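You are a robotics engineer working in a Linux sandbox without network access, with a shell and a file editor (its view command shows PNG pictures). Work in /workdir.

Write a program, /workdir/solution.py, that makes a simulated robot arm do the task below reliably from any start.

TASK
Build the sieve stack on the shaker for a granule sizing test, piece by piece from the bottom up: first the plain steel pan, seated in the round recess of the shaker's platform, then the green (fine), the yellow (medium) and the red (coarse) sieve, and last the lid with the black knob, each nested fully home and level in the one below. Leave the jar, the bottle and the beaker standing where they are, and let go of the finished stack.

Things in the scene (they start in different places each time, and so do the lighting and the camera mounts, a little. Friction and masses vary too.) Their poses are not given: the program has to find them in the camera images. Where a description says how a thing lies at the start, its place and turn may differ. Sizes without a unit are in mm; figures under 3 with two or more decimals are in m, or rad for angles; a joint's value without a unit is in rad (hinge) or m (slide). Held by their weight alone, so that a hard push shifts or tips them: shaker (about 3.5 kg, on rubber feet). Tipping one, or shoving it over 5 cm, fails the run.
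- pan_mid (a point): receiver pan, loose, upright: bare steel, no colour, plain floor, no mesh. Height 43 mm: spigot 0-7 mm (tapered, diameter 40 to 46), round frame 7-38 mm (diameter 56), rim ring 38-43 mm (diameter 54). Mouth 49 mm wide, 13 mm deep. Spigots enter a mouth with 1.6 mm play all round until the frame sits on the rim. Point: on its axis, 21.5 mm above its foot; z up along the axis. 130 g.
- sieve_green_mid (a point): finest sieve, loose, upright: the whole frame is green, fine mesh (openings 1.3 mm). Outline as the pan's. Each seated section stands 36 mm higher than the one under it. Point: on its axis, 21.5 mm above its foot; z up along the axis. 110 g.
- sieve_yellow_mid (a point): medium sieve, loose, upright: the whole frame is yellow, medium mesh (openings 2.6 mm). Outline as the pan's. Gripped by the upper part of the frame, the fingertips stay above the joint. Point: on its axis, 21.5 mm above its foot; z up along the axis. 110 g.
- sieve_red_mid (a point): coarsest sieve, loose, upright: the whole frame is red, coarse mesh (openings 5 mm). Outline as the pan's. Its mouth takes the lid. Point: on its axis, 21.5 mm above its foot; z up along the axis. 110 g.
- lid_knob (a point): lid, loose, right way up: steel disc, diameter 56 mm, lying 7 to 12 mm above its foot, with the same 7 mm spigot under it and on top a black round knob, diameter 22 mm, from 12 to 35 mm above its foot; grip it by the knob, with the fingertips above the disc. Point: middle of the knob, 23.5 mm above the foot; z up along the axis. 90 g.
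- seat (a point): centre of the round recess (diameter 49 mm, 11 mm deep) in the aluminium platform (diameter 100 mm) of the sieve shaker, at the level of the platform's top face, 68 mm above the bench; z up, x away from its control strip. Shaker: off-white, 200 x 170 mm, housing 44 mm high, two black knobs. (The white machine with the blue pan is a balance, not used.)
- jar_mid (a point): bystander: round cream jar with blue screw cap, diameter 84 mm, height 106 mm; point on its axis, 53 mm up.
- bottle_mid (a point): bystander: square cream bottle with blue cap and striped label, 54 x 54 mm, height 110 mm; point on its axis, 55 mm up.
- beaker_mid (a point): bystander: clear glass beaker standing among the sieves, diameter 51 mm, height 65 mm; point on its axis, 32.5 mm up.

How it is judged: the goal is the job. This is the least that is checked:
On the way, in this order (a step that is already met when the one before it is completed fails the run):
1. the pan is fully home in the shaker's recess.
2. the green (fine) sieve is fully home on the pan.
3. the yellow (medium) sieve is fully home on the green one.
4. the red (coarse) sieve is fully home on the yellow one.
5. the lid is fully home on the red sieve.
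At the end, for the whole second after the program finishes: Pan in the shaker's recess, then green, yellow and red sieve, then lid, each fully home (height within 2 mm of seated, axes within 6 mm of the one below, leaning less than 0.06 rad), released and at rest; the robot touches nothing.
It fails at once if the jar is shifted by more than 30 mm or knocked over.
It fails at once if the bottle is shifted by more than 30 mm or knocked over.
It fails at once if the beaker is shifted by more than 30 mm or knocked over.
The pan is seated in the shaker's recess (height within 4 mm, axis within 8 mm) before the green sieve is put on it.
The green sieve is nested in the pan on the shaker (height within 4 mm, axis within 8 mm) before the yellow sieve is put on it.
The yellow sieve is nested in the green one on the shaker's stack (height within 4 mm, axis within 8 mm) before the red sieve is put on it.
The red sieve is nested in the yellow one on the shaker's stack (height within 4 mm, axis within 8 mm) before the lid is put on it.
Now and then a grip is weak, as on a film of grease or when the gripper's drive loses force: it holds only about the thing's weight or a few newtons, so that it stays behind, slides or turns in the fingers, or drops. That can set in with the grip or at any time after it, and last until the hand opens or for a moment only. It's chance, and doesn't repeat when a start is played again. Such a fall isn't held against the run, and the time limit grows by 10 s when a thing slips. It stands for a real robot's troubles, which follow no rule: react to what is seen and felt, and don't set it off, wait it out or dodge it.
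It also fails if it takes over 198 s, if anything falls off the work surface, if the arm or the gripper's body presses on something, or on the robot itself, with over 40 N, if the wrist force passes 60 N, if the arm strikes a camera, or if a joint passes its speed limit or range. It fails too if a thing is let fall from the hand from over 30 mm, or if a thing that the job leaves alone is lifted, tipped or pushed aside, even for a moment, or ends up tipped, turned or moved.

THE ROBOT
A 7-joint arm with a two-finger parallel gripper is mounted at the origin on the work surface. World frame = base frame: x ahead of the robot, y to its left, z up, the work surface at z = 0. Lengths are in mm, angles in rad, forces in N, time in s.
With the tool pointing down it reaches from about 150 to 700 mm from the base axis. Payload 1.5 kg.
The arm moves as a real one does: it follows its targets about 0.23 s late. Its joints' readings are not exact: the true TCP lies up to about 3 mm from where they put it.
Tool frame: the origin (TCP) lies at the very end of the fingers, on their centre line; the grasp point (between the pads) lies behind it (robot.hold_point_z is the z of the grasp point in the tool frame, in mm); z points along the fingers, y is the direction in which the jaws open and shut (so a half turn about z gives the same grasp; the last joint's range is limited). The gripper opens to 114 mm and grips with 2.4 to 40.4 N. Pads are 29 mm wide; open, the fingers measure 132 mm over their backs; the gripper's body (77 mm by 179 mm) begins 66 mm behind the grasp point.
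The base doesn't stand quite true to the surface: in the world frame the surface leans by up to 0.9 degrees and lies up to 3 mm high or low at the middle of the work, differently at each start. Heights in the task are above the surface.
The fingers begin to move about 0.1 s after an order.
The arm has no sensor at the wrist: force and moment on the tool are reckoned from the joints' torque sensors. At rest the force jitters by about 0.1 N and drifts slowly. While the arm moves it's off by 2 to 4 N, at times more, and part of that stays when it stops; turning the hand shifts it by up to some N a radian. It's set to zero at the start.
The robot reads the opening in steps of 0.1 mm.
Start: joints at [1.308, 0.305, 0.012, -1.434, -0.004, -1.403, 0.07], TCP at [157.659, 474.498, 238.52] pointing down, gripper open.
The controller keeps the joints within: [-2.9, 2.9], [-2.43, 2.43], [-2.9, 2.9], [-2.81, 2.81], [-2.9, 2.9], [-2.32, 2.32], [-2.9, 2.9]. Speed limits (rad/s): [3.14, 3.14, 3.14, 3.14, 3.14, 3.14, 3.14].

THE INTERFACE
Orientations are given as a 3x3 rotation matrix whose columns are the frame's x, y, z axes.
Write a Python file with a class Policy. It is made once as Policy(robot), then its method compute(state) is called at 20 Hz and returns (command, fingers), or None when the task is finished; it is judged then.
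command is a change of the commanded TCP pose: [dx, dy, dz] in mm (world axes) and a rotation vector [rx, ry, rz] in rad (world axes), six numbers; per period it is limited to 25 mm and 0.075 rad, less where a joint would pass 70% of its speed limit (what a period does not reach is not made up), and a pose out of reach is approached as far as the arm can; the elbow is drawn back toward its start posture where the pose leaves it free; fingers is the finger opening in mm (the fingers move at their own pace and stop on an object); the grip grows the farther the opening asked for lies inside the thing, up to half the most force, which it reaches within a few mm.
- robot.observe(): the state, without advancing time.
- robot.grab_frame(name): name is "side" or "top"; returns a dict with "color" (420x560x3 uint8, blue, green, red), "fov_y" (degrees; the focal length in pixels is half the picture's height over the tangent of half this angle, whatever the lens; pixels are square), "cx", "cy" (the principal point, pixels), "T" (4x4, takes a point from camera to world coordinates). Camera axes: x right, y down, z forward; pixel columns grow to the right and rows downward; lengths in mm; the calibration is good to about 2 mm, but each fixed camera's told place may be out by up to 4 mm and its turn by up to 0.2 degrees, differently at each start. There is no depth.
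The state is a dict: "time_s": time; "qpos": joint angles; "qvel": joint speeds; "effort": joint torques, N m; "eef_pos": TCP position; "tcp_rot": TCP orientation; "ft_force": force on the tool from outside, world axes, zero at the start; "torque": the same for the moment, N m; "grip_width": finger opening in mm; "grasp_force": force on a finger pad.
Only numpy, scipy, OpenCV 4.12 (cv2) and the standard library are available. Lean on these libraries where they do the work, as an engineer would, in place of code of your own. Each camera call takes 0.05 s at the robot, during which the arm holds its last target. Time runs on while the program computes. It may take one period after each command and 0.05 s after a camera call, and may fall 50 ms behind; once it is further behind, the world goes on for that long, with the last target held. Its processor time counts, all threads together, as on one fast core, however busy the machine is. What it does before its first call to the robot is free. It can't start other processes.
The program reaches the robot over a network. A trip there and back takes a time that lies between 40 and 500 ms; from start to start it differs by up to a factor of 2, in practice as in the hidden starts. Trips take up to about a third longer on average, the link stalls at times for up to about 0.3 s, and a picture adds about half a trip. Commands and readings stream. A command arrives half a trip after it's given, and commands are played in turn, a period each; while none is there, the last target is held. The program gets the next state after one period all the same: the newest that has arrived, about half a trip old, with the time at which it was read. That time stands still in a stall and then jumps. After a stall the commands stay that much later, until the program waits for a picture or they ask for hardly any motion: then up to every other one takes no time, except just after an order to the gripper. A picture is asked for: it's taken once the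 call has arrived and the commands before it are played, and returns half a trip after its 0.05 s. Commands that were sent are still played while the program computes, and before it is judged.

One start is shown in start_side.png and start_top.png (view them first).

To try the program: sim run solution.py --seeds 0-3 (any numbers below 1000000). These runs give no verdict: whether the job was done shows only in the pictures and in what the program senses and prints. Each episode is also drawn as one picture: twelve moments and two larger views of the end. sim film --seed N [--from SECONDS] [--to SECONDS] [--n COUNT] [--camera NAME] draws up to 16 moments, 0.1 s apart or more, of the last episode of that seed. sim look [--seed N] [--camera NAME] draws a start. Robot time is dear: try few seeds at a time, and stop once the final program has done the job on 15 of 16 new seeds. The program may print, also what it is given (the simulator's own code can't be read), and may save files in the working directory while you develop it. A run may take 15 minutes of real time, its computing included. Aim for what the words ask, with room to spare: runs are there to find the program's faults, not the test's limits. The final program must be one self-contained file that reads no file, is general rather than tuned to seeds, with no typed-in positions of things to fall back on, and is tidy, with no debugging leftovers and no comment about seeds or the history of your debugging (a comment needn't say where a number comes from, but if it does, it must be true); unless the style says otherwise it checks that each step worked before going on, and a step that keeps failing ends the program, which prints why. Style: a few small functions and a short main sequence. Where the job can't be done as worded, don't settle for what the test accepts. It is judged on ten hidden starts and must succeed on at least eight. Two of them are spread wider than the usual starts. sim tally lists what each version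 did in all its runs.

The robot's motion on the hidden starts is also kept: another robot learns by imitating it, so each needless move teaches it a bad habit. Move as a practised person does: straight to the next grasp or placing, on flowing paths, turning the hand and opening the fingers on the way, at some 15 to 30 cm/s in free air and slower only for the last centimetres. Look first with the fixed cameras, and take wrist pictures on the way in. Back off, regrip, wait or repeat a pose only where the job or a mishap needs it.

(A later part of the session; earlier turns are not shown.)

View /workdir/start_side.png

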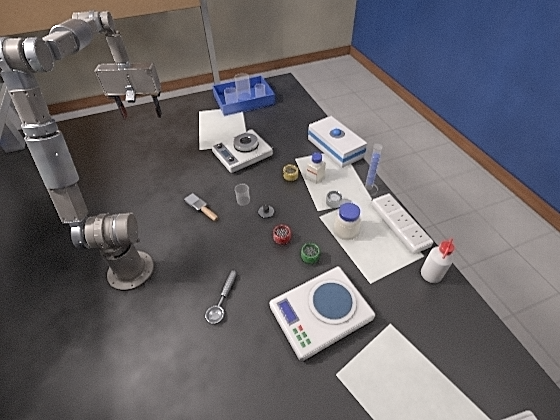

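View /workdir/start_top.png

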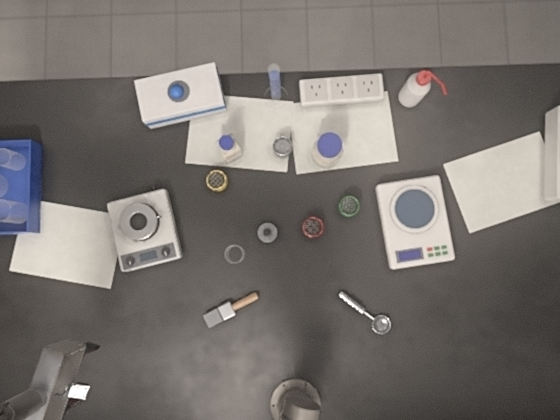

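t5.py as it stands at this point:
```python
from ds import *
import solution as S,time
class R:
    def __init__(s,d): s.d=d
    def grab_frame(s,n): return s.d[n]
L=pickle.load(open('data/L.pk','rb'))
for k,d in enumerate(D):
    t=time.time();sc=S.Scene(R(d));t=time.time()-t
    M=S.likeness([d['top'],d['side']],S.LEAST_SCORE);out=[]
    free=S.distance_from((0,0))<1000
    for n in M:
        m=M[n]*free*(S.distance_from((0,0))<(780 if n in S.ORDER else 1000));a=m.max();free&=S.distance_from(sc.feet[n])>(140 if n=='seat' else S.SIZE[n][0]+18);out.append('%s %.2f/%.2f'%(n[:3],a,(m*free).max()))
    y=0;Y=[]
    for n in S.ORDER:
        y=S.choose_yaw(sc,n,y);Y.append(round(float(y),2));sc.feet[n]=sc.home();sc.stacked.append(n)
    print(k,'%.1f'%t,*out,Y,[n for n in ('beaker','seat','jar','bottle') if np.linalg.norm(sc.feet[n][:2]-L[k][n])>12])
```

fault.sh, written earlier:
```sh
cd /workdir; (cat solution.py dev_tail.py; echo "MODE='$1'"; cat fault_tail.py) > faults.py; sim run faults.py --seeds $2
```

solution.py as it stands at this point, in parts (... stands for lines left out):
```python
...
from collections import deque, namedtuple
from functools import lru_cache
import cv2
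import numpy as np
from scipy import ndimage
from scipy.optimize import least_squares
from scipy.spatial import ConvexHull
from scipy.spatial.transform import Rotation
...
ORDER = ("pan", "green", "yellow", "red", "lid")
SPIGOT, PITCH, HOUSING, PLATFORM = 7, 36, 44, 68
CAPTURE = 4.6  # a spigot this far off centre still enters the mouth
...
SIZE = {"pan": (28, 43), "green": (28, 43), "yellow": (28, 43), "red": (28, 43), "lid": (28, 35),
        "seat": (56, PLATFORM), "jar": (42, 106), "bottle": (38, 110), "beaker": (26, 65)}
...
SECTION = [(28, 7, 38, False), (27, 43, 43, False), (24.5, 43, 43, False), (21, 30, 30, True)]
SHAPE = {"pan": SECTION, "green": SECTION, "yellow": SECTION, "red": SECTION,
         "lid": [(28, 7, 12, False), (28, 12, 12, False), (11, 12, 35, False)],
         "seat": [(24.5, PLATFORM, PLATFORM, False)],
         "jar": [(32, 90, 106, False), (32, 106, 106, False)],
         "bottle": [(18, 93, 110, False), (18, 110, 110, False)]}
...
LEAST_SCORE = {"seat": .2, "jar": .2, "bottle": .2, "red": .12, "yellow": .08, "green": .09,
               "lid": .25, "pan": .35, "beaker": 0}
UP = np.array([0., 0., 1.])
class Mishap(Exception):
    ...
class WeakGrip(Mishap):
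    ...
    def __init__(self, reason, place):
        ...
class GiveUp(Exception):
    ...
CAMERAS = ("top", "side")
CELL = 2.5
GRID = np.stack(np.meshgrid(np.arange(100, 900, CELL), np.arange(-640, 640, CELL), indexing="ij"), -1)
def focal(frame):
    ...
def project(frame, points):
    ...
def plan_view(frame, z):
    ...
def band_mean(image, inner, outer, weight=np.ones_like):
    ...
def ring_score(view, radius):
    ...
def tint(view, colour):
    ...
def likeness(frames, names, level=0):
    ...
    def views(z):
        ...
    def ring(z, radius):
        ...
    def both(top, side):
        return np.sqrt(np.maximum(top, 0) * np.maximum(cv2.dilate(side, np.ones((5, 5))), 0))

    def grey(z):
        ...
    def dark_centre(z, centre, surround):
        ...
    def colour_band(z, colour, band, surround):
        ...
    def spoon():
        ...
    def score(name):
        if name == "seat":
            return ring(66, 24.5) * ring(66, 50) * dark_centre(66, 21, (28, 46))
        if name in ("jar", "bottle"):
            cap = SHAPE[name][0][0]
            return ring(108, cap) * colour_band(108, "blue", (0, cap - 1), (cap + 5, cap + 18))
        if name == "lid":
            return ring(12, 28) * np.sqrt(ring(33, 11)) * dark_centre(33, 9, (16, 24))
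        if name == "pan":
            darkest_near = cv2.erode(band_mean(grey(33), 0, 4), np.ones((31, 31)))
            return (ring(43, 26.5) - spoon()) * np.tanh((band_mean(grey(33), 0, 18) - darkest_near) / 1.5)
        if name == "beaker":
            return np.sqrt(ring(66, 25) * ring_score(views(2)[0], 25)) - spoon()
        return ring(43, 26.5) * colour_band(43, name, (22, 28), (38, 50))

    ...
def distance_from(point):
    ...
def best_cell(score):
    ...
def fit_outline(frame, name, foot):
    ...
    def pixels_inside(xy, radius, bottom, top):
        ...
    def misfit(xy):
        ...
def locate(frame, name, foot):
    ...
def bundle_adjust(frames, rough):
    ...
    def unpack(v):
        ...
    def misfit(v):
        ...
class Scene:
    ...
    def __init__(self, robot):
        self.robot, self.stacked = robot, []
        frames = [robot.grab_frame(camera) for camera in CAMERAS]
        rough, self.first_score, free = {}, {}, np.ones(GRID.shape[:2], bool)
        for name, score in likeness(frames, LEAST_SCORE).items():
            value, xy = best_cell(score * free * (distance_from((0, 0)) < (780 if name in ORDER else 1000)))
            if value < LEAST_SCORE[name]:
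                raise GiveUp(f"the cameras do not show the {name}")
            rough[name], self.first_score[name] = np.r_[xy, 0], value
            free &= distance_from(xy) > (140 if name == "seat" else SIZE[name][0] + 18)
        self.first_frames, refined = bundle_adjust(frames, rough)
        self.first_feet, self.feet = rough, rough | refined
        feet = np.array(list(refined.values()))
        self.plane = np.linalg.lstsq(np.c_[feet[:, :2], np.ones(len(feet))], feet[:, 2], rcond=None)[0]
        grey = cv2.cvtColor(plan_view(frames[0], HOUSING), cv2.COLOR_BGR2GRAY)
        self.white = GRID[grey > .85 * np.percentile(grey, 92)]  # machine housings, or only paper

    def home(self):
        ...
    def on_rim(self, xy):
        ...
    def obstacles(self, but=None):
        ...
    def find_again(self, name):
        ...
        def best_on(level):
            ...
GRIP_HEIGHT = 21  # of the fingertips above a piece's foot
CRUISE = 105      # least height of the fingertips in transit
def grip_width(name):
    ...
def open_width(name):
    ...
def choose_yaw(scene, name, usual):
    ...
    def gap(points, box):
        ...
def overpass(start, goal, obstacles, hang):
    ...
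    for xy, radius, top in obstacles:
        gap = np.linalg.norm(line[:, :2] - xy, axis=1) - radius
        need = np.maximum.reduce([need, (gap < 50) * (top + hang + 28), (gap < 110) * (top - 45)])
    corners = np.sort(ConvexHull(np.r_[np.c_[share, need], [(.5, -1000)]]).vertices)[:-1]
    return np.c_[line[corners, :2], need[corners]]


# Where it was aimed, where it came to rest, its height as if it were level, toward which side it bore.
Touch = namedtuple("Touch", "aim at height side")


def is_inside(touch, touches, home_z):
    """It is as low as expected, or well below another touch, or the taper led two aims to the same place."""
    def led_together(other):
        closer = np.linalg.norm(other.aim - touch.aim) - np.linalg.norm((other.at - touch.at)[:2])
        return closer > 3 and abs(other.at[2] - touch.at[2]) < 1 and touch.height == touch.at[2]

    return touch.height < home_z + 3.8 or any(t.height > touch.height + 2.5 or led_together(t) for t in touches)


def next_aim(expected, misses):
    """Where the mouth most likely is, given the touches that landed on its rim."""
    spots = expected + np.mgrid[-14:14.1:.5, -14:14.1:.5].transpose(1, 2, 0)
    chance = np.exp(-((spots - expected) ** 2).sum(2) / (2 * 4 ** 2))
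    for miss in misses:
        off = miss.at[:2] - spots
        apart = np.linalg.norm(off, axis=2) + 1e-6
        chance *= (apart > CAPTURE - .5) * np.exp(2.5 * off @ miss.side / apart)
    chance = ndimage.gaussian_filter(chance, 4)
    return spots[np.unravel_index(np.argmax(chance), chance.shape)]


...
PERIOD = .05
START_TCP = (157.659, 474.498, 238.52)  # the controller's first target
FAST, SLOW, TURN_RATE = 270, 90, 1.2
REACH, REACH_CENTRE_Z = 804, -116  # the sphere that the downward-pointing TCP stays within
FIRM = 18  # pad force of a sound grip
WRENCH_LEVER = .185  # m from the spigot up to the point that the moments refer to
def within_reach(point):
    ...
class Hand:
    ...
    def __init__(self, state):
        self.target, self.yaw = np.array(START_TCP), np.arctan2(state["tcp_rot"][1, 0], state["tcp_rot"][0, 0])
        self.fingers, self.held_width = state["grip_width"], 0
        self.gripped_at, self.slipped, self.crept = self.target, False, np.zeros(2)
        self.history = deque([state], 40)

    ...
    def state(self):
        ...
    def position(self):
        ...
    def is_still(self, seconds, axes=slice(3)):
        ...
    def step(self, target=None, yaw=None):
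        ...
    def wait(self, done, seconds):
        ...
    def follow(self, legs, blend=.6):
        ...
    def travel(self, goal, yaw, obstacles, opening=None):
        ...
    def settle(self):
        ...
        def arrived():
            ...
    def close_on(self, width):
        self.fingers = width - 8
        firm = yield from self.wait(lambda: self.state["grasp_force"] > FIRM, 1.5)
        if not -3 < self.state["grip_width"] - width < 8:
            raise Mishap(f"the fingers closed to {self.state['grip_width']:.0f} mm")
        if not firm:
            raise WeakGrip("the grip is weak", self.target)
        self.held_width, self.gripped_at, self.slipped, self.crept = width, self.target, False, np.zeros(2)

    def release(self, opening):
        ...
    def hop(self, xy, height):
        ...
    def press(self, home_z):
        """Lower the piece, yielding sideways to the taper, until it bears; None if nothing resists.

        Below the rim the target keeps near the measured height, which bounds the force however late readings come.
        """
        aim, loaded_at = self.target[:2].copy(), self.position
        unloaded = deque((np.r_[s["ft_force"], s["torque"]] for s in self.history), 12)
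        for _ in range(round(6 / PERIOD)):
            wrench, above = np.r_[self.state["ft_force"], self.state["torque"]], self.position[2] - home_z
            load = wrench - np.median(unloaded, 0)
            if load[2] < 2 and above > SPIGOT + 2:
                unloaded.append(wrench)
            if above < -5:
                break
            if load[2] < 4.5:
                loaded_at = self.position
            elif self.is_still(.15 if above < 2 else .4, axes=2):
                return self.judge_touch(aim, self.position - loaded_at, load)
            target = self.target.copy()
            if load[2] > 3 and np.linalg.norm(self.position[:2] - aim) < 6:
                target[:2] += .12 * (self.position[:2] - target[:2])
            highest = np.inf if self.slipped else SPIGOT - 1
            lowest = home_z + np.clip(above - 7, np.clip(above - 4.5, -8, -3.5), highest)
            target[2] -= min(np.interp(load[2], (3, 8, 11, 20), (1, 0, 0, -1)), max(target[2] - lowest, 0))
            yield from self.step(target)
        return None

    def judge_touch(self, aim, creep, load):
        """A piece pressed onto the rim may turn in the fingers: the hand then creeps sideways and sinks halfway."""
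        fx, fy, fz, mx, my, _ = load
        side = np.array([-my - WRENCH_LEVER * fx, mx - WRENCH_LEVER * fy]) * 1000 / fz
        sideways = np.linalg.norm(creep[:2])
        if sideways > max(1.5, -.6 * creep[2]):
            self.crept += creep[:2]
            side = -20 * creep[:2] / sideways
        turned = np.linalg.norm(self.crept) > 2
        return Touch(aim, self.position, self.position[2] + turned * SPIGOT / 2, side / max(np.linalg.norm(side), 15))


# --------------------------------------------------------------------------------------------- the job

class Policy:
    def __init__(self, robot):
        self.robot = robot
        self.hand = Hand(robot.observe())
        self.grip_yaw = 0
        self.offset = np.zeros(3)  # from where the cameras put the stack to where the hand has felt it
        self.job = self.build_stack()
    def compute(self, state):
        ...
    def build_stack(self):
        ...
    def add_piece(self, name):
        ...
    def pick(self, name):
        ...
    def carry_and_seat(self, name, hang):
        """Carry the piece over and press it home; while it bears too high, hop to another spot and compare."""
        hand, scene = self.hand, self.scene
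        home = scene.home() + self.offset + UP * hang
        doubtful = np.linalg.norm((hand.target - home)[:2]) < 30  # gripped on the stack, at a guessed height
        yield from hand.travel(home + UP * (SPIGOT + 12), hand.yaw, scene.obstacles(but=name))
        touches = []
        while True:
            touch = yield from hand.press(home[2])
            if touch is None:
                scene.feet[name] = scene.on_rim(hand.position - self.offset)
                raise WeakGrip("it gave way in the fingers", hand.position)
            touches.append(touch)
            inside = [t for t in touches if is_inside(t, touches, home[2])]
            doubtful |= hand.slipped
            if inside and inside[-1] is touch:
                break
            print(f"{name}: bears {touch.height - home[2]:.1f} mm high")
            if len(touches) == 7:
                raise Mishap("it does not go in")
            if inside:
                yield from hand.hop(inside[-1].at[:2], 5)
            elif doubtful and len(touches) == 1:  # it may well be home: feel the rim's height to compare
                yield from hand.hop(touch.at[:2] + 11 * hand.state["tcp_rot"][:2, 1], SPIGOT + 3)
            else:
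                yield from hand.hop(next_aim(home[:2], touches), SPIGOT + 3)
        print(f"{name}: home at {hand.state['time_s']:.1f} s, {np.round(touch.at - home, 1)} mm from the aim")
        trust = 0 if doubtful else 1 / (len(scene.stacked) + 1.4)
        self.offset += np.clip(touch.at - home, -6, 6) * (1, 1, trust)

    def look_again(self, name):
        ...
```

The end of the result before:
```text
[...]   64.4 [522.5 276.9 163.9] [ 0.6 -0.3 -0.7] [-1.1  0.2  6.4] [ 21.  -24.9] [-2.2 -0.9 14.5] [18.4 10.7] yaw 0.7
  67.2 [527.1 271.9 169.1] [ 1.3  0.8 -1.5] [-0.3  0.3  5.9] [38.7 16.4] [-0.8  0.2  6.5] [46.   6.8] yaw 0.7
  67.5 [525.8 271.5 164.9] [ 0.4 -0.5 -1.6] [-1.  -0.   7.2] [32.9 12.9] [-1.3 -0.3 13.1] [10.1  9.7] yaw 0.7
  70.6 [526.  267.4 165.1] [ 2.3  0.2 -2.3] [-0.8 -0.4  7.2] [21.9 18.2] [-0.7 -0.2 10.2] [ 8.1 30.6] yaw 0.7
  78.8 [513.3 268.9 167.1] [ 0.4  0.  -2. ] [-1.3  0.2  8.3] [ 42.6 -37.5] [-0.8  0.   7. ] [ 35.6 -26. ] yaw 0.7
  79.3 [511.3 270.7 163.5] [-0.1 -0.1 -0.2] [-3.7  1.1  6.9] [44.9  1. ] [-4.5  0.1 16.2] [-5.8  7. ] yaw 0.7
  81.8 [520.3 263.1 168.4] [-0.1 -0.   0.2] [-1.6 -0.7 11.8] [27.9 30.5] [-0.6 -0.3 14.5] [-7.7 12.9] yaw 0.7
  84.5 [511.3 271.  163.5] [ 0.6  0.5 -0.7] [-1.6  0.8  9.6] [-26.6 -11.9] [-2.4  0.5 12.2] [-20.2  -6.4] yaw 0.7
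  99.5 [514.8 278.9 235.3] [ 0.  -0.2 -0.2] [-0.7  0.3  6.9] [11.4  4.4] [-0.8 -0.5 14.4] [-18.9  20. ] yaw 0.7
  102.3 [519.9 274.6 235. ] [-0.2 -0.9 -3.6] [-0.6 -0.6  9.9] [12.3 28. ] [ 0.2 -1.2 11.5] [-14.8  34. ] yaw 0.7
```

```bash
cd /workdir; python3 - <<'E'
s=open('solution.py').read()
def rep(a,b):
    global s
    assert s.count(a)==1,a
    s=s.replace(a,b)
def between(a,b,new):
    global s
    i=s.index(a);j=s.index(b,i) if b else len(s)
    s=s[:i]+new+s[j:]
between('# Where it was aimed','def next_aim','''# Where the TCP came to rest, whether it sank on under load, and toward which side the piece bore.
Touch = namedtuple("Touch", "at sank side")


def is_inside(touch, touches, home_z):
    """It is as low as expected, or well below another touch.

    A piece that sinks under load may have turned in the fingers and be only half down, so more is asked then.
    """
    slack, step = (1.7, 4.5) if any(t.sank for t in touches) else (3.8, 2.5)
    return touch.at[2] < max(home_z + slack, max(t.at[2] for t in touches) - step)


''')
rep("(2 * 4 ** 2)","(2 * 3.5 ** 2)")
rep("chance *= (apart > CAPTURE - .5) * np.exp(2.5 * off @ miss.side / apart)","chance *= (apart > CAPTURE) * np.exp(off @ miss.side / apart)")
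rep("mgrid[-14:14.1:.5, -14:14.1:.5]","mgrid[-12:12.1:.5, -12:12.1:.5]")
rep("ndimage.gaussian_filter(chance, 4)",'ndimage.gaussian_filter(chance, 3, mode="constant")')
between('    def judge_touch','\n\n# --------------------------------------------------------------------------------------------- the job','''    def touch(self, creep, load):
        """Judge a contact. Turning on the rim draws the hand away from it; else the moment hints at the side."""
        sank, sideways = creep[2] < -1.5, np.linalg.norm(creep[:2])
        if sank and sideways > 1.5:
            return Touch(self.position, sank, -2.5 * creep[:2] / sideways)
        fx, fy, fz, mx, my, _ = load
        lever = np.array([-my - WRENCH_LEVER * fx, mx - WRENCH_LEVER * fy]) * 1000 / fz
        return Touch(self.position - creep * (1, 1, 0), sank, lever / max(np.linalg.norm(lever), 20))
''')
rep("self.is_still(.15 if above < 2 else .4, axes=2)","self.is_still(.15 if above < 1.5 else .4, axes=2)")
rep("self.judge_touch(aim, self.position - loaded_at, load)","self.touch(self.position - loaded_at, load)")
rep("self.gripped_at, self.slipped, self.crept = self.target, False, np.zeros(2)","self.gripped_at, self.slipped = self.target, False")
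rep("self.held_width, self.gripped_at, self.slipped, self.crept = width, self.target, False, np.zeros(2)","self.held_width, self.gripped_at, self.slipped = width, self.target, False")
rep("touch.height - home[2]","touch.at[2] - home[2]")
rep("len(touches) == 7","len(touches) == 9")
rep('''        return np.sqrt(np.maximum(top, 0) * np.maximum(cv2.dilate(side, np.ones((5, 5))), 0))''','''        top = np.maximum(top, 0)  # the side view may be a little out, or blocked
        return np.sqrt(top * np.maximum(cv2.dilate(side, np.ones((5, 5))), .3 * top))''')
rep('''        return ring(43, 26.5) * colour_band(43, name, (22, 28), (38, 50))''','''        shows_mesh = 1 - band_mean(tint(views(43)[0], name), 0, 10)
        return ring(43, 26.5) * colour_band(43, name, (22, 28), (38, 50)) * shows_mesh''')
rep('(140 if name == "seat"','(130 if name == "seat"')
open('solution.py','w').write(s)
E
sed -i 's/140 if/130 if/' t5.py; OPENBLAS_NUM_THREADS=1 python3 t5.py
python3 - <<'E'
import numpy as np,solution as S,pickle
rng=np.random.default_rng(0);N=[]
for t in range(300):
    a=rng.uniform(0,7);c=rng.uniform(4.7,8.5)*np.array([np.cos(a),np.sin(a)]);aim=np.zeros(2);T=[];b=rng.normal(0,10,2)
    while np.linalg.norm(aim-c)>4.6 and len(T)<12:
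        d=(aim-c)/np.linalg.norm(aim-c)*20+b+rng.normal(0,12,2);T.append(S.Touch(np.r_[aim,0],False,d/max(np.linalg.norm(d),20)));aim=S.next_aim(np.zeros(2),T)
    N.append(len(T))
print('misses before success',np.bincount(N))
L=pickle.load(open('data/L.pk','rb'))
for o in ('seat','jar','bottle','beaker'): print(o,np.sort([np.linalg.norm(l[n]-l[o]) for l in L for n in S.ORDER])[:4].round())
print(np.sort([np.linalg.norm(l[n]-l[m]) for l in L for n in S.ORDER for m in S.ORDER if n<m])[:4].round())
E
bash fault.sh drop 14
```

```text
0 1.3 sea 0.71/0.11 jar 0.54/0.12 bot 0.55/0.06 red 0.49/0.01 yel 0.30/0.02 gre 0.21/0.03 lid 0.55/0.23 pan 0.59/0.33 bea 0.74/0.33 [0.0, 0.75, 0.75, 0.75, 0.75] []
1 1.0 sea 0.69/0.10 jar 0.69/0.16 bot 0.84/0.05 red 0.53/0.02 yel 0.29/0.05 gre 0.51/0.04 lid 0.56/0.20 pan 0.68/0.36 bea 0.75/0.38 [0.0, 0.0, 0.2, 0.0, 0.0] []
2 0.9 sea 0.70/0.09 jar 0.78/0.14 bot 0.77/0.04 red 0.66/0.04 yel 0.42/0.03 gre 0.48/0.03 lid 0.52/0.15 pan 0.70/0.39 bea 0.68/0.34 [0.95, 0.95, 0.95, 0.95, 0.05] []
3 1.0 sea 0.59/0.10 jar 0.80/0.14 bot 0.70/0.14 red 0.54/0.02 yel 0.35/0.05 gre 0.51/0.04 lid 0.63/0.17 pan 0.74/0.40 bea 0.69/0.36 [0.0, 0.0, 0.0, 0.0, 0.2] []
4 1.0 sea 0.76/0.12 jar 0.86/0.14 bot 0.69/0.10 red 0.69/0.02 yel 0.36/0.05 gre 0.47/0.04 lid 0.59/0.16 pan 0.68/0.38 bea 0.67/0.39 [0.0, 0.0, 0.0, 0.0, 0.0] []
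5 0.5 sea 0.75/0.07 jar 0.44/0.10 bot 0.60/0.07 red 0.60/0.05 yel 0.35/0.04 gre 0.58/0.04 lid 0.62/0.18 pan 0.67/0.38 bea 0.54/0.35 [0.0, -0.3, -0.25, -0.25, -0.25] []
6 0.7 sea 0.55/0.07 jar 0.65/0.13 bot 0.69/0.13 red 0.39/0.02 yel 0.32/0.08 gre 0.28/0.04 lid 0.71/0.14 pan 0.72/0.40 bea 0.76/0.38 [-0.65, 0.9, 0.2, 0.2, 0.2] []
7 0.5 sea 0.64/0.13 jar 0.72/0.13 bot 0.60/0.11 red 0.58/0.01 yel 0.39/0.02 gre 0.37/0.04 lid 0.61/0.19 pan 0.64/0.37 bea 0.71/0.32 [0.0, 0.05, 0.05, 0.05, 0.05] []
8 0.6 sea 0.68/0.07 jar 0.74/0.12 bot 0.70/0.07 red 0.66/0.02 yel 0.32/0.01 gre 0.44/0.03 lid 0.61/0.17 pan 0.67/0.44 bea 0.62/0.32 [0.0, 0.7, 0.7, 0.7, 0.7] []
9 0.6 sea 0.72/0.13 jar 0.82/0.15 bot 0.71/0.04 red 0.48/0.01 yel 0.37/0.05 gre 0.24/0.04 lid 0.51/0.17 pan 0.67/0.34 bea 0.65/0.33 [0.0, -0.55, -0.55, -0.05, -0.05] []
10 0.9 sea 0.44/0.10 jar 0.85/0.13 bot 0.79/0.07 red 0.38/0.02 yel 0.27/0.00 gre 0.32/0.03 lid 0.69/0.22 pan 0.62/0.39 bea 0.69/0.33 [0.2, 0.2, 0.2, 0.2, 0.2] []
11 0.5 sea 0.60/0.13 jar 0.78/0.12 bot 0.72/0.13 red 0.44/0.01 yel 0.45/0.05 gre 0.53/0.04 lid 0.61/0.23 pan 0.73/0.39 bea 0.68/0.35 [0.0, 0.0, 0.0, 0.0, 0.0] []
12 0.5 sea 0.80/0.11 jar 0.78/0.17 bot 0.74/0.08 red 0.53/0.01 yel 0.39/0.02 gre 0.58/0.04 lid 0.58/0.19 pan 0.71/0.41 bea 0.72/0.38 [0.0, 0.0, -0.15, -0.15, -0.15] []
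13 0.9 sea 0.70/0.11 jar 0.78/0.13 bot 0.79/0.01 red 0.63/0.02 yel 0.40/0.01 gre 0.52/0.02 lid 0.59/0.11 pan 0.61/0.42 bea 0.46/0.35 [-0.1, -0.1, 0.05, 0.05, 0.05] []
14 0.8 sea 0.68/0.08 jar 0.76/0.12 bot 0.60/0.08 red 0.56/0.01 yel 0.36/0.01 gre 0.48/0.02 lid 0.78/0.16 pan 0.74/0.39 bea 0.69/0.32 [-0.05, -0.05, -0.05, -0.05, -0.05] []
15 0.8 sea 0.65/0.08 jar 0.68/0.15 bot 0.67/0.06 red 0.49/0.02 yel 0.35/0.02 gre 0.33/0.03 lid 0.61/0.16 pan 0.74/0.35 bea 0.71/0.33 [0.0, 0.0, 0.7, 0.7, 0.7] []
16 0.8 sea 0.73/0.08 jar 0.62/0.15 bot 0.74/0.07 red 0.61/0.01 yel 0.44/0.02 gre 0.54/0.03 lid 0.54/0.17 pan 0.69/0.39 bea 0.36/0.32 [0.0, 0.0, 0.0, 0.0, 0.0] ['beaker']
17 0.8 sea 0.69/0.11 jar 0.79/0.15 bot 0.73/0.07 red 0.61/0.02 yel 0.29/0.02 gre 0.47/0.05 lid 0.57/0.18 pan 0.68/0.35 bea 0.74/0.32 [0.0, 0.0, -0.05, 0.25, 0.25] []
18 0.8 sea 0.71/0.08 jar 0.79/0.16 bot 0.75/0.10 red 0.60/0.01 yel 0.35/0.05 gre 0.57/0.04 lid 0.61/0.29 pan 0.68/0.41 bea 0.49/0.36 [0.0, 0.1, 0.1, 0.1, 0.1] []
19 0.8 sea 0.74/0.07 jar 0.63/0.18 bot 0.74/0.06 red 0.51/0.03 yel 0.33/0.02 gre 0.30/0.02 lid 0.77/0.20 pan 0.73/0.39 bea 0.70/0.35 [0.0, -0.4, -0.4, -0.1, -0.1] []
20 0.8 sea 0.67/0.12 jar 0.78/0.16 bot 0.68/0.09 red 0.59/0.02 yel 0.41/0.00 gre 0.50/0.04 lid 0.60/0.23 pan 0.65/0.41 bea 0.76/0.34 [0.0, 0.0, 0.0, 0.0, 0.0] []
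21 0.8 sea 0.59/0.12 jar 0.43/0.09 bot 0.38/0.09 red 0.61/0.02 yel 0.24/0.05 gre 0.40/0.04 lid 0.74/0.13 pan 0.61/0.37 bea 0.57/0.33 [0.0, 0.0, -1.3, -1.3, -0.85] []
misses before success [  0 189  65  25  12   5   2   2]
seat [165. 171. 179. 183.]
jar [ 99. 101. 101. 102.]
bottle [ 90.  96.  98. 100.]
beaker [84. 85. 85. 86.]
[81. 85. 85. 85.]
seed 14: ran (66.66 s, 1.68 s of it while the program computed)
  peaks (forces smoothed over 0.04 s; joint_speed as a share of its limit): {'wrist_N': 20.23, 'joint_speed': 0.32}
  printed:
    DROP at 7.2 [ 496. -291.  116.] 146
    pan: it slipped out of the fingers at 8.0 s
      found [ 94. 145.  -0.]
    pan: home at 18.6 s, [-0.1 -0.   0.1] mm from the aim
    DROP at 23.6 [ 452. -323.  148.] 96
    green: it slipped out of the fingers at 24.4 s
      found [  6. 292.  -0.]
    green: bears 8.2 mm high
    green: bears 8.2 mm high
    green: bears 8.2 mm high
    green: bears 8.1 mm high
    green: bears 8.1 mm high
    green: bears 8.1 mm high
    green: bears 8.1 mm high
    green: bears 8.1 mm high
    green: bears 8.1 mm high
    green: it does not go in at 57.9 s
    Stopped: the green piece is nowhere to be seen upright.
    log 1260551
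seed 14 drawn, picture: /workdir/pics/film_46_14.png
1 run
```

```bash
cd /workdir; sed -n '175,$p' solution.py; awk 'length>120' solution.py; wc -l solution.py
```

View /workdir/pics/film_46_14.png

```text
    def pixels_inside(xy, radius, bottom, top):
        off = complex(*(eye[:2] - xy)) + slope * (foot[2] - eye[2])
        off = off + slope * np.clip(-(off / slope).real, bottom, top)
        return (radius - abs(off)) / pixel / np.hypot(1, (slope * off.conj()).real / abs(off))

    near = np.max([pixels_inside(foot[:2], *surface[:3]) for surface in shape], 0) > -3
    patch = cv2.cvtColor(cv2.getRectSubPix(frame["color"], du.shape, tuple(centre)), cv2.COLOR_BGR2YCrCb)
    values = patch[near][:, 1:] - 128. if coloured else patch[near][:, :1] - 0.
    bearing = np.arctan2(du, dv)[near]
    waves = np.column_stack([np.cos(k * bearing - phase) for k in range(2 if coloured else 5) for phase in (0, 1.57)])

    def misfit(xy):
        layers, cover = [np.ones(du.shape)], 1
        for *surface, through in shape:
            cover = np.minimum(.5 + .5 * np.tanh(pixels_inside(xy, *surface) / .4), cover if through else 1)
            layers = [np.clip(sum(layers[i:]) - cover, 0, layer) for i, layer in enumerate(layers)] + [cover]
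        layers = cv2.GaussianBlur(np.dstack(layers), (0, 0), 1.7 if coloured else .6)[near]
        basis = np.c_[layers[:, :1] * waves, layers[:, 1:]]
        shades = np.linalg.solve(basis.T @ basis + .01 * np.eye(basis.shape[1]), basis.T @ values)
        return (values - basis @ shades).ravel()

    fit = least_squares(misfit, foot[:2], loss="soft_l1", f_scale=6, max_nfev=12, xtol=1e-4, ftol=1e-4)
    return np.r_[fit.x, foot[2]]


def locate(frame, name, foot):
    """Refine a rough foot within its level; the second fit has its window centred on the thing."""
    return fit_outline(frame, name, fit_outline(frame, name, foot))


def bundle_adjust(frames, rough):
    """Refine camera poses, the bench's plane and the things' places together; return frames and feet."""
    names = list(SHAPE)
    heights = np.array([UP * SIZE[name][1] for name in names])
    seen = np.array([[project(f, locate(f, name, rough[name]) + height) for f in frames]
                     for name, height in zip(names, heights)])
    noise = np.array([[(.2, .2), (.25, .5 if SHAPE[name] is SECTION else .25)] for name in names])
    spread = np.r_[np.tile([2, 2, 2, .0015, .0015, .0015], 2), 2, .007, .007]  # two cameras, then the plane

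    def unpack(v):
        errors, xy = v[:15] * spread, v[15:].reshape(-1, 2)
        poses = [frame["T"].copy() for frame in frames]
        for T, error in zip(poses, errors[:12].reshape(2, 6)):
            T[:3, :3], T[:3, 3] = Rotation.from_rotvec(error[3:]).as_matrix() @ T[:3, :3], T[:3, 3] + error[:3]
        feet = np.c_[xy, errors[12] + (xy - xy.mean(0)) @ errors[13:]]
        return [dict(frame, T=T) for frame, T in zip(frames, poses)], feet

    def misfit(v):
        moved, feet = unpack(v)
        drawn = np.stack([project(frame, feet + heights) for frame in moved], 1)
        error = ((drawn - seen) / noise).ravel()
        return np.r_[v[:15], error / (1 + (error / 2) ** 2) ** .25]

    moved, feet = unpack(least_squares(misfit, np.r_[np.zeros(15), np.ravel([rough[n][:2] for n in names])]).x)
    return moved, dict(zip(names, feet))


class Scene:
    """Where everything stands."""

    def __init__(self, robot):
        self.robot, self.stacked = robot, []
        frames = [robot.grab_frame(camera) for camera in CAMERAS]
        rough, self.first_score, free = {}, {}, np.ones(GRID.shape[:2], bool)
        for name, score in likeness(frames, LEAST_SCORE).items():
            value, xy = best_cell(score * free * (distance_from((0, 0)) < (780 if name in ORDER else 1000)))
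            if value < LEAST_SCORE[name]:
                raise GiveUp(f"the cameras do not show the {name}")
            rough[name], self.first_score[name] = np.r_[xy, 0], value
            free &= distance_from(xy) > (130 if name == "seat" else SIZE[name][0] + 18)
        self.first_frames, refined = bundle_adjust(frames, rough)
        self.first_feet, self.feet = rough, rough | refined
        feet = np.array(list(refined.values()))
        self.plane = np.linalg.lstsq(np.c_[feet[:, :2], np.ones(len(feet))], feet[:, 2], rcond=None)[0]
        grey = cv2.cvtColor(plan_view(frames[0], HOUSING), cv2.COLOR_BGR2GRAY)
        self.white = GRID[grey > .85 * np.percentile(grey, 92)]  # machine housings, or only paper

    def home(self):
        """The foot of the next piece once it is seated."""
        return self.feet["seat"] + UP * (PLATFORM - SPIGOT + PITCH * len(self.stacked))

    def on_rim(self, xy):
        """The foot assumed for a piece that stands on the stack and is not known to be home."""
        return np.r_[xy[:2], self.home()[2] + SPIGOT - 1]

    def obstacles(self, but=None):
        """Place, radius and top of each thing."""
        return [(foot[:2], SIZE[name][0], foot[2] + SIZE[name][1]) for name, foot in self.feet.items() if name != but]

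    def find_again(self, name):
        """Look for the piece standing upright on the bench, on the shaker or on the stack."""
        frames = [dict(self.robot.grab_frame(camera), T=first["T"]) for camera, first in zip(CAMERAS, self.first_frames)]
        from_seat = distance_from(self.feet["seat"])
        on_bench = (from_seat > 95) & (abs(distance_from((0, 0)) - 520) < 260)
        for xy, radius, _ in self.obstacles(but=name):
            on_bench &= distance_from(xy) > radius + 20
        supports = {0: on_bench, HOUSING: abs(from_seat - 100) < 30, PLATFORM: abs(from_seat - 42) < 12,
                    PLATFORM - 2 + PITCH * len(self.stacked): from_seat < 30}

        def best_on(level):
            now, before = (likeness(pair, [name], level)[name] for pair in (frames, self.first_frames))
            is_new = (now > 1.5 * cv2.dilate(before, np.ones((5, 5)))) | (distance_from(self.first_feet[name]) < 20)
            return *best_cell(now * is_new * supports[level]), level

        value, xy, level = max(map(best_on, supports), key=lambda found: found[0])
        if value < .55 * self.first_score[name]:
            return False
        foot = locate(frames[0], name, np.r_[xy, level + self.plane @ np.r_[xy, 1]])
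        self.feet[name] = self.on_rim(foot) if np.linalg.norm(xy - self.home()[:2]) < 30 else foot
        return True


# -------------------------------------------------------------------------------------------- planning

GRIP_HEIGHT = 21  # of the fingertips above a piece's foot
CRUISE = 105      # least height of the fingertips in transit


def grip_width(name):
    return 22 if name == "lid" else 56


def open_width(name):
    return grip_width(name) + 21


def choose_yaw(scene, name, usual):
    """The turn of the hand nearest the usual one that keeps it clear of the piece's neighbours."""
    foot = scene.feet[name]
    yaws = np.linspace(-1.7, 1.7, 69)
    # Fingers, body and bracket as boxes: centre in x, half sizes in x and y, height above the fingertips.
    boxes = [(0, 16, open_width(name) / 2 + 11, 0), (0, 39, 90, 77), (-45, 45, 25, 60)]

    def gap(points, box):
        local = np.exp(-1j * yaws[:, None]) * ((np.atleast_2d(points) - foot[:2]) @ (1, 1j))
        return np.hypot(np.maximum(abs(local.real - box[0]) - box[1], 0), np.maximum(abs(local.imag) - box[2], 0))

    cost = 25 * abs(yaws - usual) + 8 * abs(yaws)
    for xy, radius, top in scene.obstacles(but=name):
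        for box in boxes:
            if top + 8 > foot[2] + GRIP_HEIGHT + box[3] and np.linalg.norm(xy - foot[:2]) > 40:
                cost += np.maximum(20 - (gap(xy, box)[:, 0] - radius), 0) ** 2
    white = scene.white[abs(np.linalg.norm(scene.white - foot[:2], axis=1) - 60) < 15]
    cost += np.minimum((gap(white, boxes[0]) < 16).sum(1), 40)
    return yaws[np.argmin(cost)]


def overpass(start, goal, obstacles, hang):
    """Corners of the lowest arch from above `start` to above `goal` that clears everything on the way."""
    share = np.linspace(0, 1, 41)
    line = start + share[:, None] * (goal - start)
    need = np.maximum(line[:, 2] + 25 * (share == 1), CRUISE)
    for xy, radius, top in obstacles:
        gap = np.linalg.norm(line[:, :2] - xy, axis=1) - radius
        need = np.maximum.reduce([need, (gap < 50) * (top + hang + 28), (gap < 110) * (top - 45)])
    corners = np.sort(ConvexHull(np.r_[np.c_[share, need], [(.5, -1000)]]).vertices)[:-1]
    return np.c_[line[corners, :2], need[corners]]


# Where the TCP came to rest, whether it sank on under load, and toward which side the piece bore.
Touch = namedtuple("Touch", "at sank side")


def is_inside(touch, touches, home_z):
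    """It is as low as expected, or well below another touch.

    A piece that sinks under load may have turned in the fingers and be only half down, so more is asked then.
    """
    slack, step = (1.7, 4.5) if any(t.sank for t in touches) else (3.8, 2.5)
    return touch.at[2] < max(home_z + slack, max(t.at[2] for t in touches) - step)


def next_aim(expected, misses):
    """Where the mouth most likely is, given the touches that landed on its rim."""
    spots = expected + np.mgrid[-12:12.1:.5, -12:12.1:.5].transpose(1, 2, 0)
    chance = np.exp(-((spots - expected) ** 2).sum(2) / (2 * 3.5 ** 2))
    for miss in misses:
        off = miss.at[:2] - spots
        apart = np.linalg.norm(off, axis=2) + 1e-6
        chance *= (apart > CAPTURE) * np.exp(off @ miss.side / apart)
    chance = ndimage.gaussian_filter(chance, 3, mode="constant")
    return spots[np.unravel_index(np.argmax(chance), chance.shape)]


# ---------------------------------------------------------------------------------------------- motion

PERIOD = .05
START_TCP = (157.659, 474.498, 238.52)  # the controller's first target
FAST, SLOW, TURN_RATE = 270, 90, 1.2
REACH, REACH_CENTRE_Z = 804, -116  # the sphere that the downward-pointing TCP stays within
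FIRM = 18  # pad force of a sound grip
WRENCH_LEVER = .185  # m from the spigot up to the point that the moments refer to


def within_reach(point):
    """The point, drawn in toward the base if the arm cannot reach it with the hand pointing down."""
    shrink = min(1, np.sqrt(REACH ** 2 - (point[2] - REACH_CENTRE_Z) ** 2) / np.linalg.norm(point[:2]))
    return point * (shrink, shrink, 1)


class Hand:
    """Motions as generators that yield one command a period."""

    def __init__(self, state):
        self.target, self.yaw = np.array(START_TCP), np.arctan2(state["tcp_rot"][1, 0], state["tcp_rot"][0, 0])
        self.fingers, self.held_width = state["grip_width"], 0
        self.gripped_at, self.slipped = self.target, False
        self.history = deque([state], 40)

    @property
    def state(self):
        return self.history[-1]

    @property
    def position(self):
        return self.state["eef_pos"]

    def is_still(self, seconds, axes=slice(3)):
        earlier = [s for s in self.history if s["time_s"] <= self.state["time_s"] - seconds]
        return bool(earlier) and np.linalg.norm((self.position - earlier[-1]["eef_pos"])[axes]) < .2

    def step(self, target=None, yaw=None):
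        """One period, keeping watch on the grip."""
        target, yaw = self.target if target is None else target, self.yaw if yaw is None else yaw
        command = np.r_[within_reach(target) - within_reach(self.target), 0, 0, yaw - self.yaw]
        self.target, self.yaw = target, yaw
        yield command, self.fingers
        if self.state["grip_width"] < self.held_width - 4:
            raise Mishap("it slipped out of the fingers")
        if self.state["grasp_force"] < FIRM and self.state["grip_width"] < self.held_width + .5:
            self.slipped = True
            if np.linalg.norm(self.target - self.gripped_at) < 14:
                raise WeakGrip("the grip is weak", self.gripped_at)

    def wait(self, done, seconds):
        for _ in range(round(seconds / PERIOD)):
            if done():
                return True
            yield from self.step()
        return done()

    def follow(self, legs, blend=.6):
        """Flow through (point, yaw, speed) legs, the corners rounded over `blend` seconds."""
        poses, times = [np.r_[self.target, self.yaw]], [0]
        for point, yaw, speed in legs:
            length, turn = np.linalg.norm(point - poses[-1][:3]), abs(yaw - poses[-1][3])
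            times.append(times[-1] + max(length / speed, turn / TURN_RATE, 1e-3))
            poses.append(np.r_[point, yaw])
        ticks = np.arange(PERIOD - blend / 2, times[-1] + blend / 2, PERIOD)
        path = np.column_stack([np.interp(ticks, times, column) for column in np.transpose(poses)])
        window = np.hanning(round(blend / PERIOD) + 1)
        for pose in ndimage.convolve1d(path, window / window.sum(), axis=0, mode="nearest"):
            yield from self.step(pose[:3], pose[3])

    def travel(self, goal, yaw, obstacles, opening=None):
        """Up, over the obstacles while turning and setting the fingers, and down to the goal."""
        start = self.target
        if np.linalg.norm((goal - start)[:2]) < 8:
            yield from self.follow([(goal, yaw, SLOW)], .3)
            return
        arch = overpass(start, goal, obstacles, GRIP_HEIGHT if self.held_width else 0)
        run = np.linalg.norm(arch[:, :2] - start[:2], axis=1)
        yaws = self.yaw + (yaw - self.yaw) * np.r_[run[:-1] / max(run[-1], 1), 1]
        legs = [(start + UP * min(20, arch[0, 2] - start[2]), self.yaw, SLOW * 1.4)]
        legs += [(corner, turn, FAST) for corner, turn in zip(arch, yaws)]
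        legs += [(goal + UP * 20, yaw, FAST * .8), (goal, yaw, SLOW)]
        for command in self.follow(legs):
            if opening and np.linalg.norm(self.target[:2] - start[:2]) > min(80, run[-1] / 2):
                self.fingers = opening
            yield command

    def settle(self):
        """Wait until the arm is at its target, making up any motion that the controller left out."""
        def arrived():
            return np.linalg.norm((self.position - self.target) / (3, 3, 7)) < 1

        for _ in range(3):
            yield from self.wait(lambda: arrived() or self.is_still(.3), 2)
            if arrived():
                return
            if self.state["ft_force"][2] > 8:
                raise Mishap("the fingers met something")
            goal, self.target = self.target, self.position.copy()
            yield from self.follow([(goal, self.yaw, SLOW)], .3)
        raise Mishap("the arm does not get there")

    def close_on(self, width):
        self.fingers = width - 8
        firm = yield from self.wait(lambda: self.state["grasp_force"] > FIRM, 1.5)
        if not -3 < self.state["grip_width"] - width < 8:
            raise Mishap(f"the fingers closed to {self.state['grip_width']:.0f} mm")
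        if not firm:
            raise WeakGrip("the grip is weak", self.target)
        self.held_width, self.gripped_at, self.slipped = width, self.target, False

    def release(self, opening):
        """Open the fingers, taking the load off the piece at the same time."""
        self.fingers, self.held_width = opening, 0
        if np.linalg.norm(self.position - self.target) < 12:
            yield from self.step(self.position + UP)
        if not (yield from self.wait(lambda: self.state["grip_width"] > opening - 12, 3)):
            raise GiveUp("the fingers do not open")

    def hop(self, xy, height):
        """Lift a little and move over to another spot."""
        z = self.position[2] + height
        yield from self.follow([(np.r_[self.position[:2], z], self.yaw, 50), (np.r_[xy, z], self.yaw, 35)], .3)
        yield from self.wait(lambda: self.position[2] > z - 2.5, 1)

    def press(self, home_z):
        """Lower the piece, yielding sideways to the taper, until it bears; None if nothing resists.

        Below the rim the target keeps near the measured height, which bounds the force however late readings come.
        """
        aim, loaded_at = self.target[:2].copy(), self.position
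        unloaded = deque((np.r_[s["ft_force"], s["torque"]] for s in self.history), 12)
        for _ in range(round(6 / PERIOD)):
            wrench, above = np.r_[self.state["ft_force"], self.state["torque"]], self.position[2] - home_z
            load = wrench - np.median(unloaded, 0)
            if load[2] < 2 and above > SPIGOT + 2:
                unloaded.append(wrench)
            if above < -5:
                break
            if load[2] < 4.5:
                loaded_at = self.position
            elif self.is_still(.15 if above < 1.5 else .4, axes=2):
                return self.touch(self.position - loaded_at, load)
            target = self.target.copy()
            if load[2] > 3 and np.linalg.norm(self.position[:2] - aim) < 6:
                target[:2] += .12 * (self.position[:2] - target[:2])
            highest = np.inf if self.slipped else SPIGOT - 1
            lowest = home_z + np.clip(above - 7, np.clip(above - 4.5, -8, -3.5), highest)
            target[2] -= min(np.interp(load[2], (3, 8, 11, 20), (1, 0, 0, -1)), max(target[2] - lowest, 0))
            yield from self.step(target)
        return None

    def touch(self, creep, load):
        """Judge a contact. Turning on the rim draws the hand away from it; else the moment hints at the side."""
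        sank, sideways = creep[2] < -1.5, np.linalg.norm(creep[:2])
        if sank and sideways > 1.5:
            return Touch(self.position, sank, -2.5 * creep[:2] / sideways)
        fx, fy, fz, mx, my, _ = load
        lever = np.array([-my - WRENCH_LEVER * fx, mx - WRENCH_LEVER * fy]) * 1000 / fz
        return Touch(self.position - creep * (1, 1, 0), sank, lever / max(np.linalg.norm(lever), 20))


# --------------------------------------------------------------------------------------------- the job

class Policy:
    def __init__(self, robot):
        self.robot = robot
        self.hand = Hand(robot.observe())
        self.grip_yaw = 0
        self.offset = np.zeros(3)  # from where the cameras put the stack to where the hand has felt it
        self.job = self.build_stack()

    def compute(self, state):
        self.hand.history.append(state)
        try:
            return next(self.job, None)
        except GiveUp as reason:
            print(f"Stopped: {reason}.")
            return None

    def build_stack(self):
        self.scene = Scene(self.robot)
        for name in ORDER:
            yield from self.add_piece(name)
            self.scene.feet[name] = self.scene.home()
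            self.scene.stacked.append(name)
        yield from self.hand.follow([(self.hand.target + UP * 60, self.hand.yaw, FAST / 2)])
        print("The stack is complete.")

    def add_piece(self, name):
        hand = self.hand
        for _ in range(6):
            try:
                hang = yield from self.pick(name)
                yield from self.carry_and_seat(name, hang)
                yield from hand.release(open_width(name))
                return
            except Mishap as mishap:
                print(f"{name}: {mishap} at {hand.state['time_s']:.1f} s")
                hand.held_width = 0
                if isinstance(mishap, WeakGrip):
                    yield from hand.follow([(mishap.place, hand.yaw, SLOW)], .3)
                    yield from hand.release(open_width(name))
                else:
                    yield from self.look_again(name)
        raise GiveUp(f"six tries did not seat the {name} piece")

    def pick(self, name):
        """Grip the piece; return how far its foot hangs below the fingertips."""
        hand, scene = self.hand, self.scene
        foot = scene.feet[name]
        if np.linalg.norm((foot - scene.home())[:2]) < 30:
            foot = foot + self.offset
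        if np.linalg.norm((foot - hand.target)[:2]) > 8:
            self.grip_yaw = choose_yaw(scene, name, self.grip_yaw)
        yield from hand.travel(foot + UP * GRIP_HEIGHT, self.grip_yaw, scene.obstacles(), open_width(name))
        yield from hand.settle()
        yield from hand.close_on(grip_width(name))
        return hand.position[2] - foot[2]

    def carry_and_seat(self, name, hang):
        """Carry the piece over and press it home; while it bears too high, hop to another spot and compare."""
        hand, scene = self.hand, self.scene
        home = scene.home() + self.offset + UP * hang
        doubtful = np.linalg.norm((hand.target - home)[:2]) < 30  # gripped on the stack, at a guessed height
        yield from hand.travel(home + UP * (SPIGOT + 12), hand.yaw, scene.obstacles(but=name))
        touches = []
        while True:
            touch = yield from hand.press(home[2])
            if touch is None:
                scene.feet[name] = scene.on_rim(hand.position - self.offset)
                raise WeakGrip("it gave way in the fingers", hand.position)
            touches.append(touch)
            inside = [t for t in touches if is_inside(t, touches, home[2])]
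            doubtful |= hand.slipped
            if inside and inside[-1] is touch:
                break
            print(f"{name}: bears {touch.at[2] - home[2]:.1f} mm high")
            if len(touches) == 9:
                raise Mishap("it does not go in")
            if inside:
                yield from hand.hop(inside[-1].at[:2], 5)
            elif doubtful and len(touches) == 1:  # it may well be home: feel the rim's height to compare
                yield from hand.hop(touch.at[:2] + 11 * hand.state["tcp_rot"][:2, 1], SPIGOT + 3)
            else:
                yield from hand.hop(next_aim(home[:2], touches), SPIGOT + 3)
        print(f"{name}: home at {hand.state['time_s']:.1f} s, {np.round(touch.at - home, 1)} mm from the aim")
        trust = 0 if doubtful else 1 / (len(scene.stacked) + 1.4)
        self.offset += np.clip(touch.at - home, -6, 6) * (1, 1, trust)

    def look_again(self, name):
        """Draw back out of the cameras' view and find the piece."""
        hand, scene = self.hand, self.scene
        lost_at = hand.position
        if np.linalg.norm((lost_at - scene.home())[:2]) < 80:
            scene.feet[name] = scene.on_rim(scene.home())  # it may be standing there: keep clear
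        yield from hand.release(open_width(name))
        side = 1 if lost_at[1] > 0 else -1
        for aside in ((np.clip(lost_at[0] - 230, 200, 400), 200 * side, 170), (230, -330 * side, 170)):
            yield from hand.travel(np.array(aside), hand.yaw, scene.obstacles())
            yield from hand.wait(lambda: np.linalg.norm(hand.position - aside) < 20, 1)
            if scene.find_again(name):
                return
        raise GiveUp(f"the {name} piece is nowhere to be seen upright")
        frames = [dict(self.robot.grab_frame(camera), T=first["T"]) for camera, first in zip(CAMERAS, self.first_frames)]
622 solution.py
```

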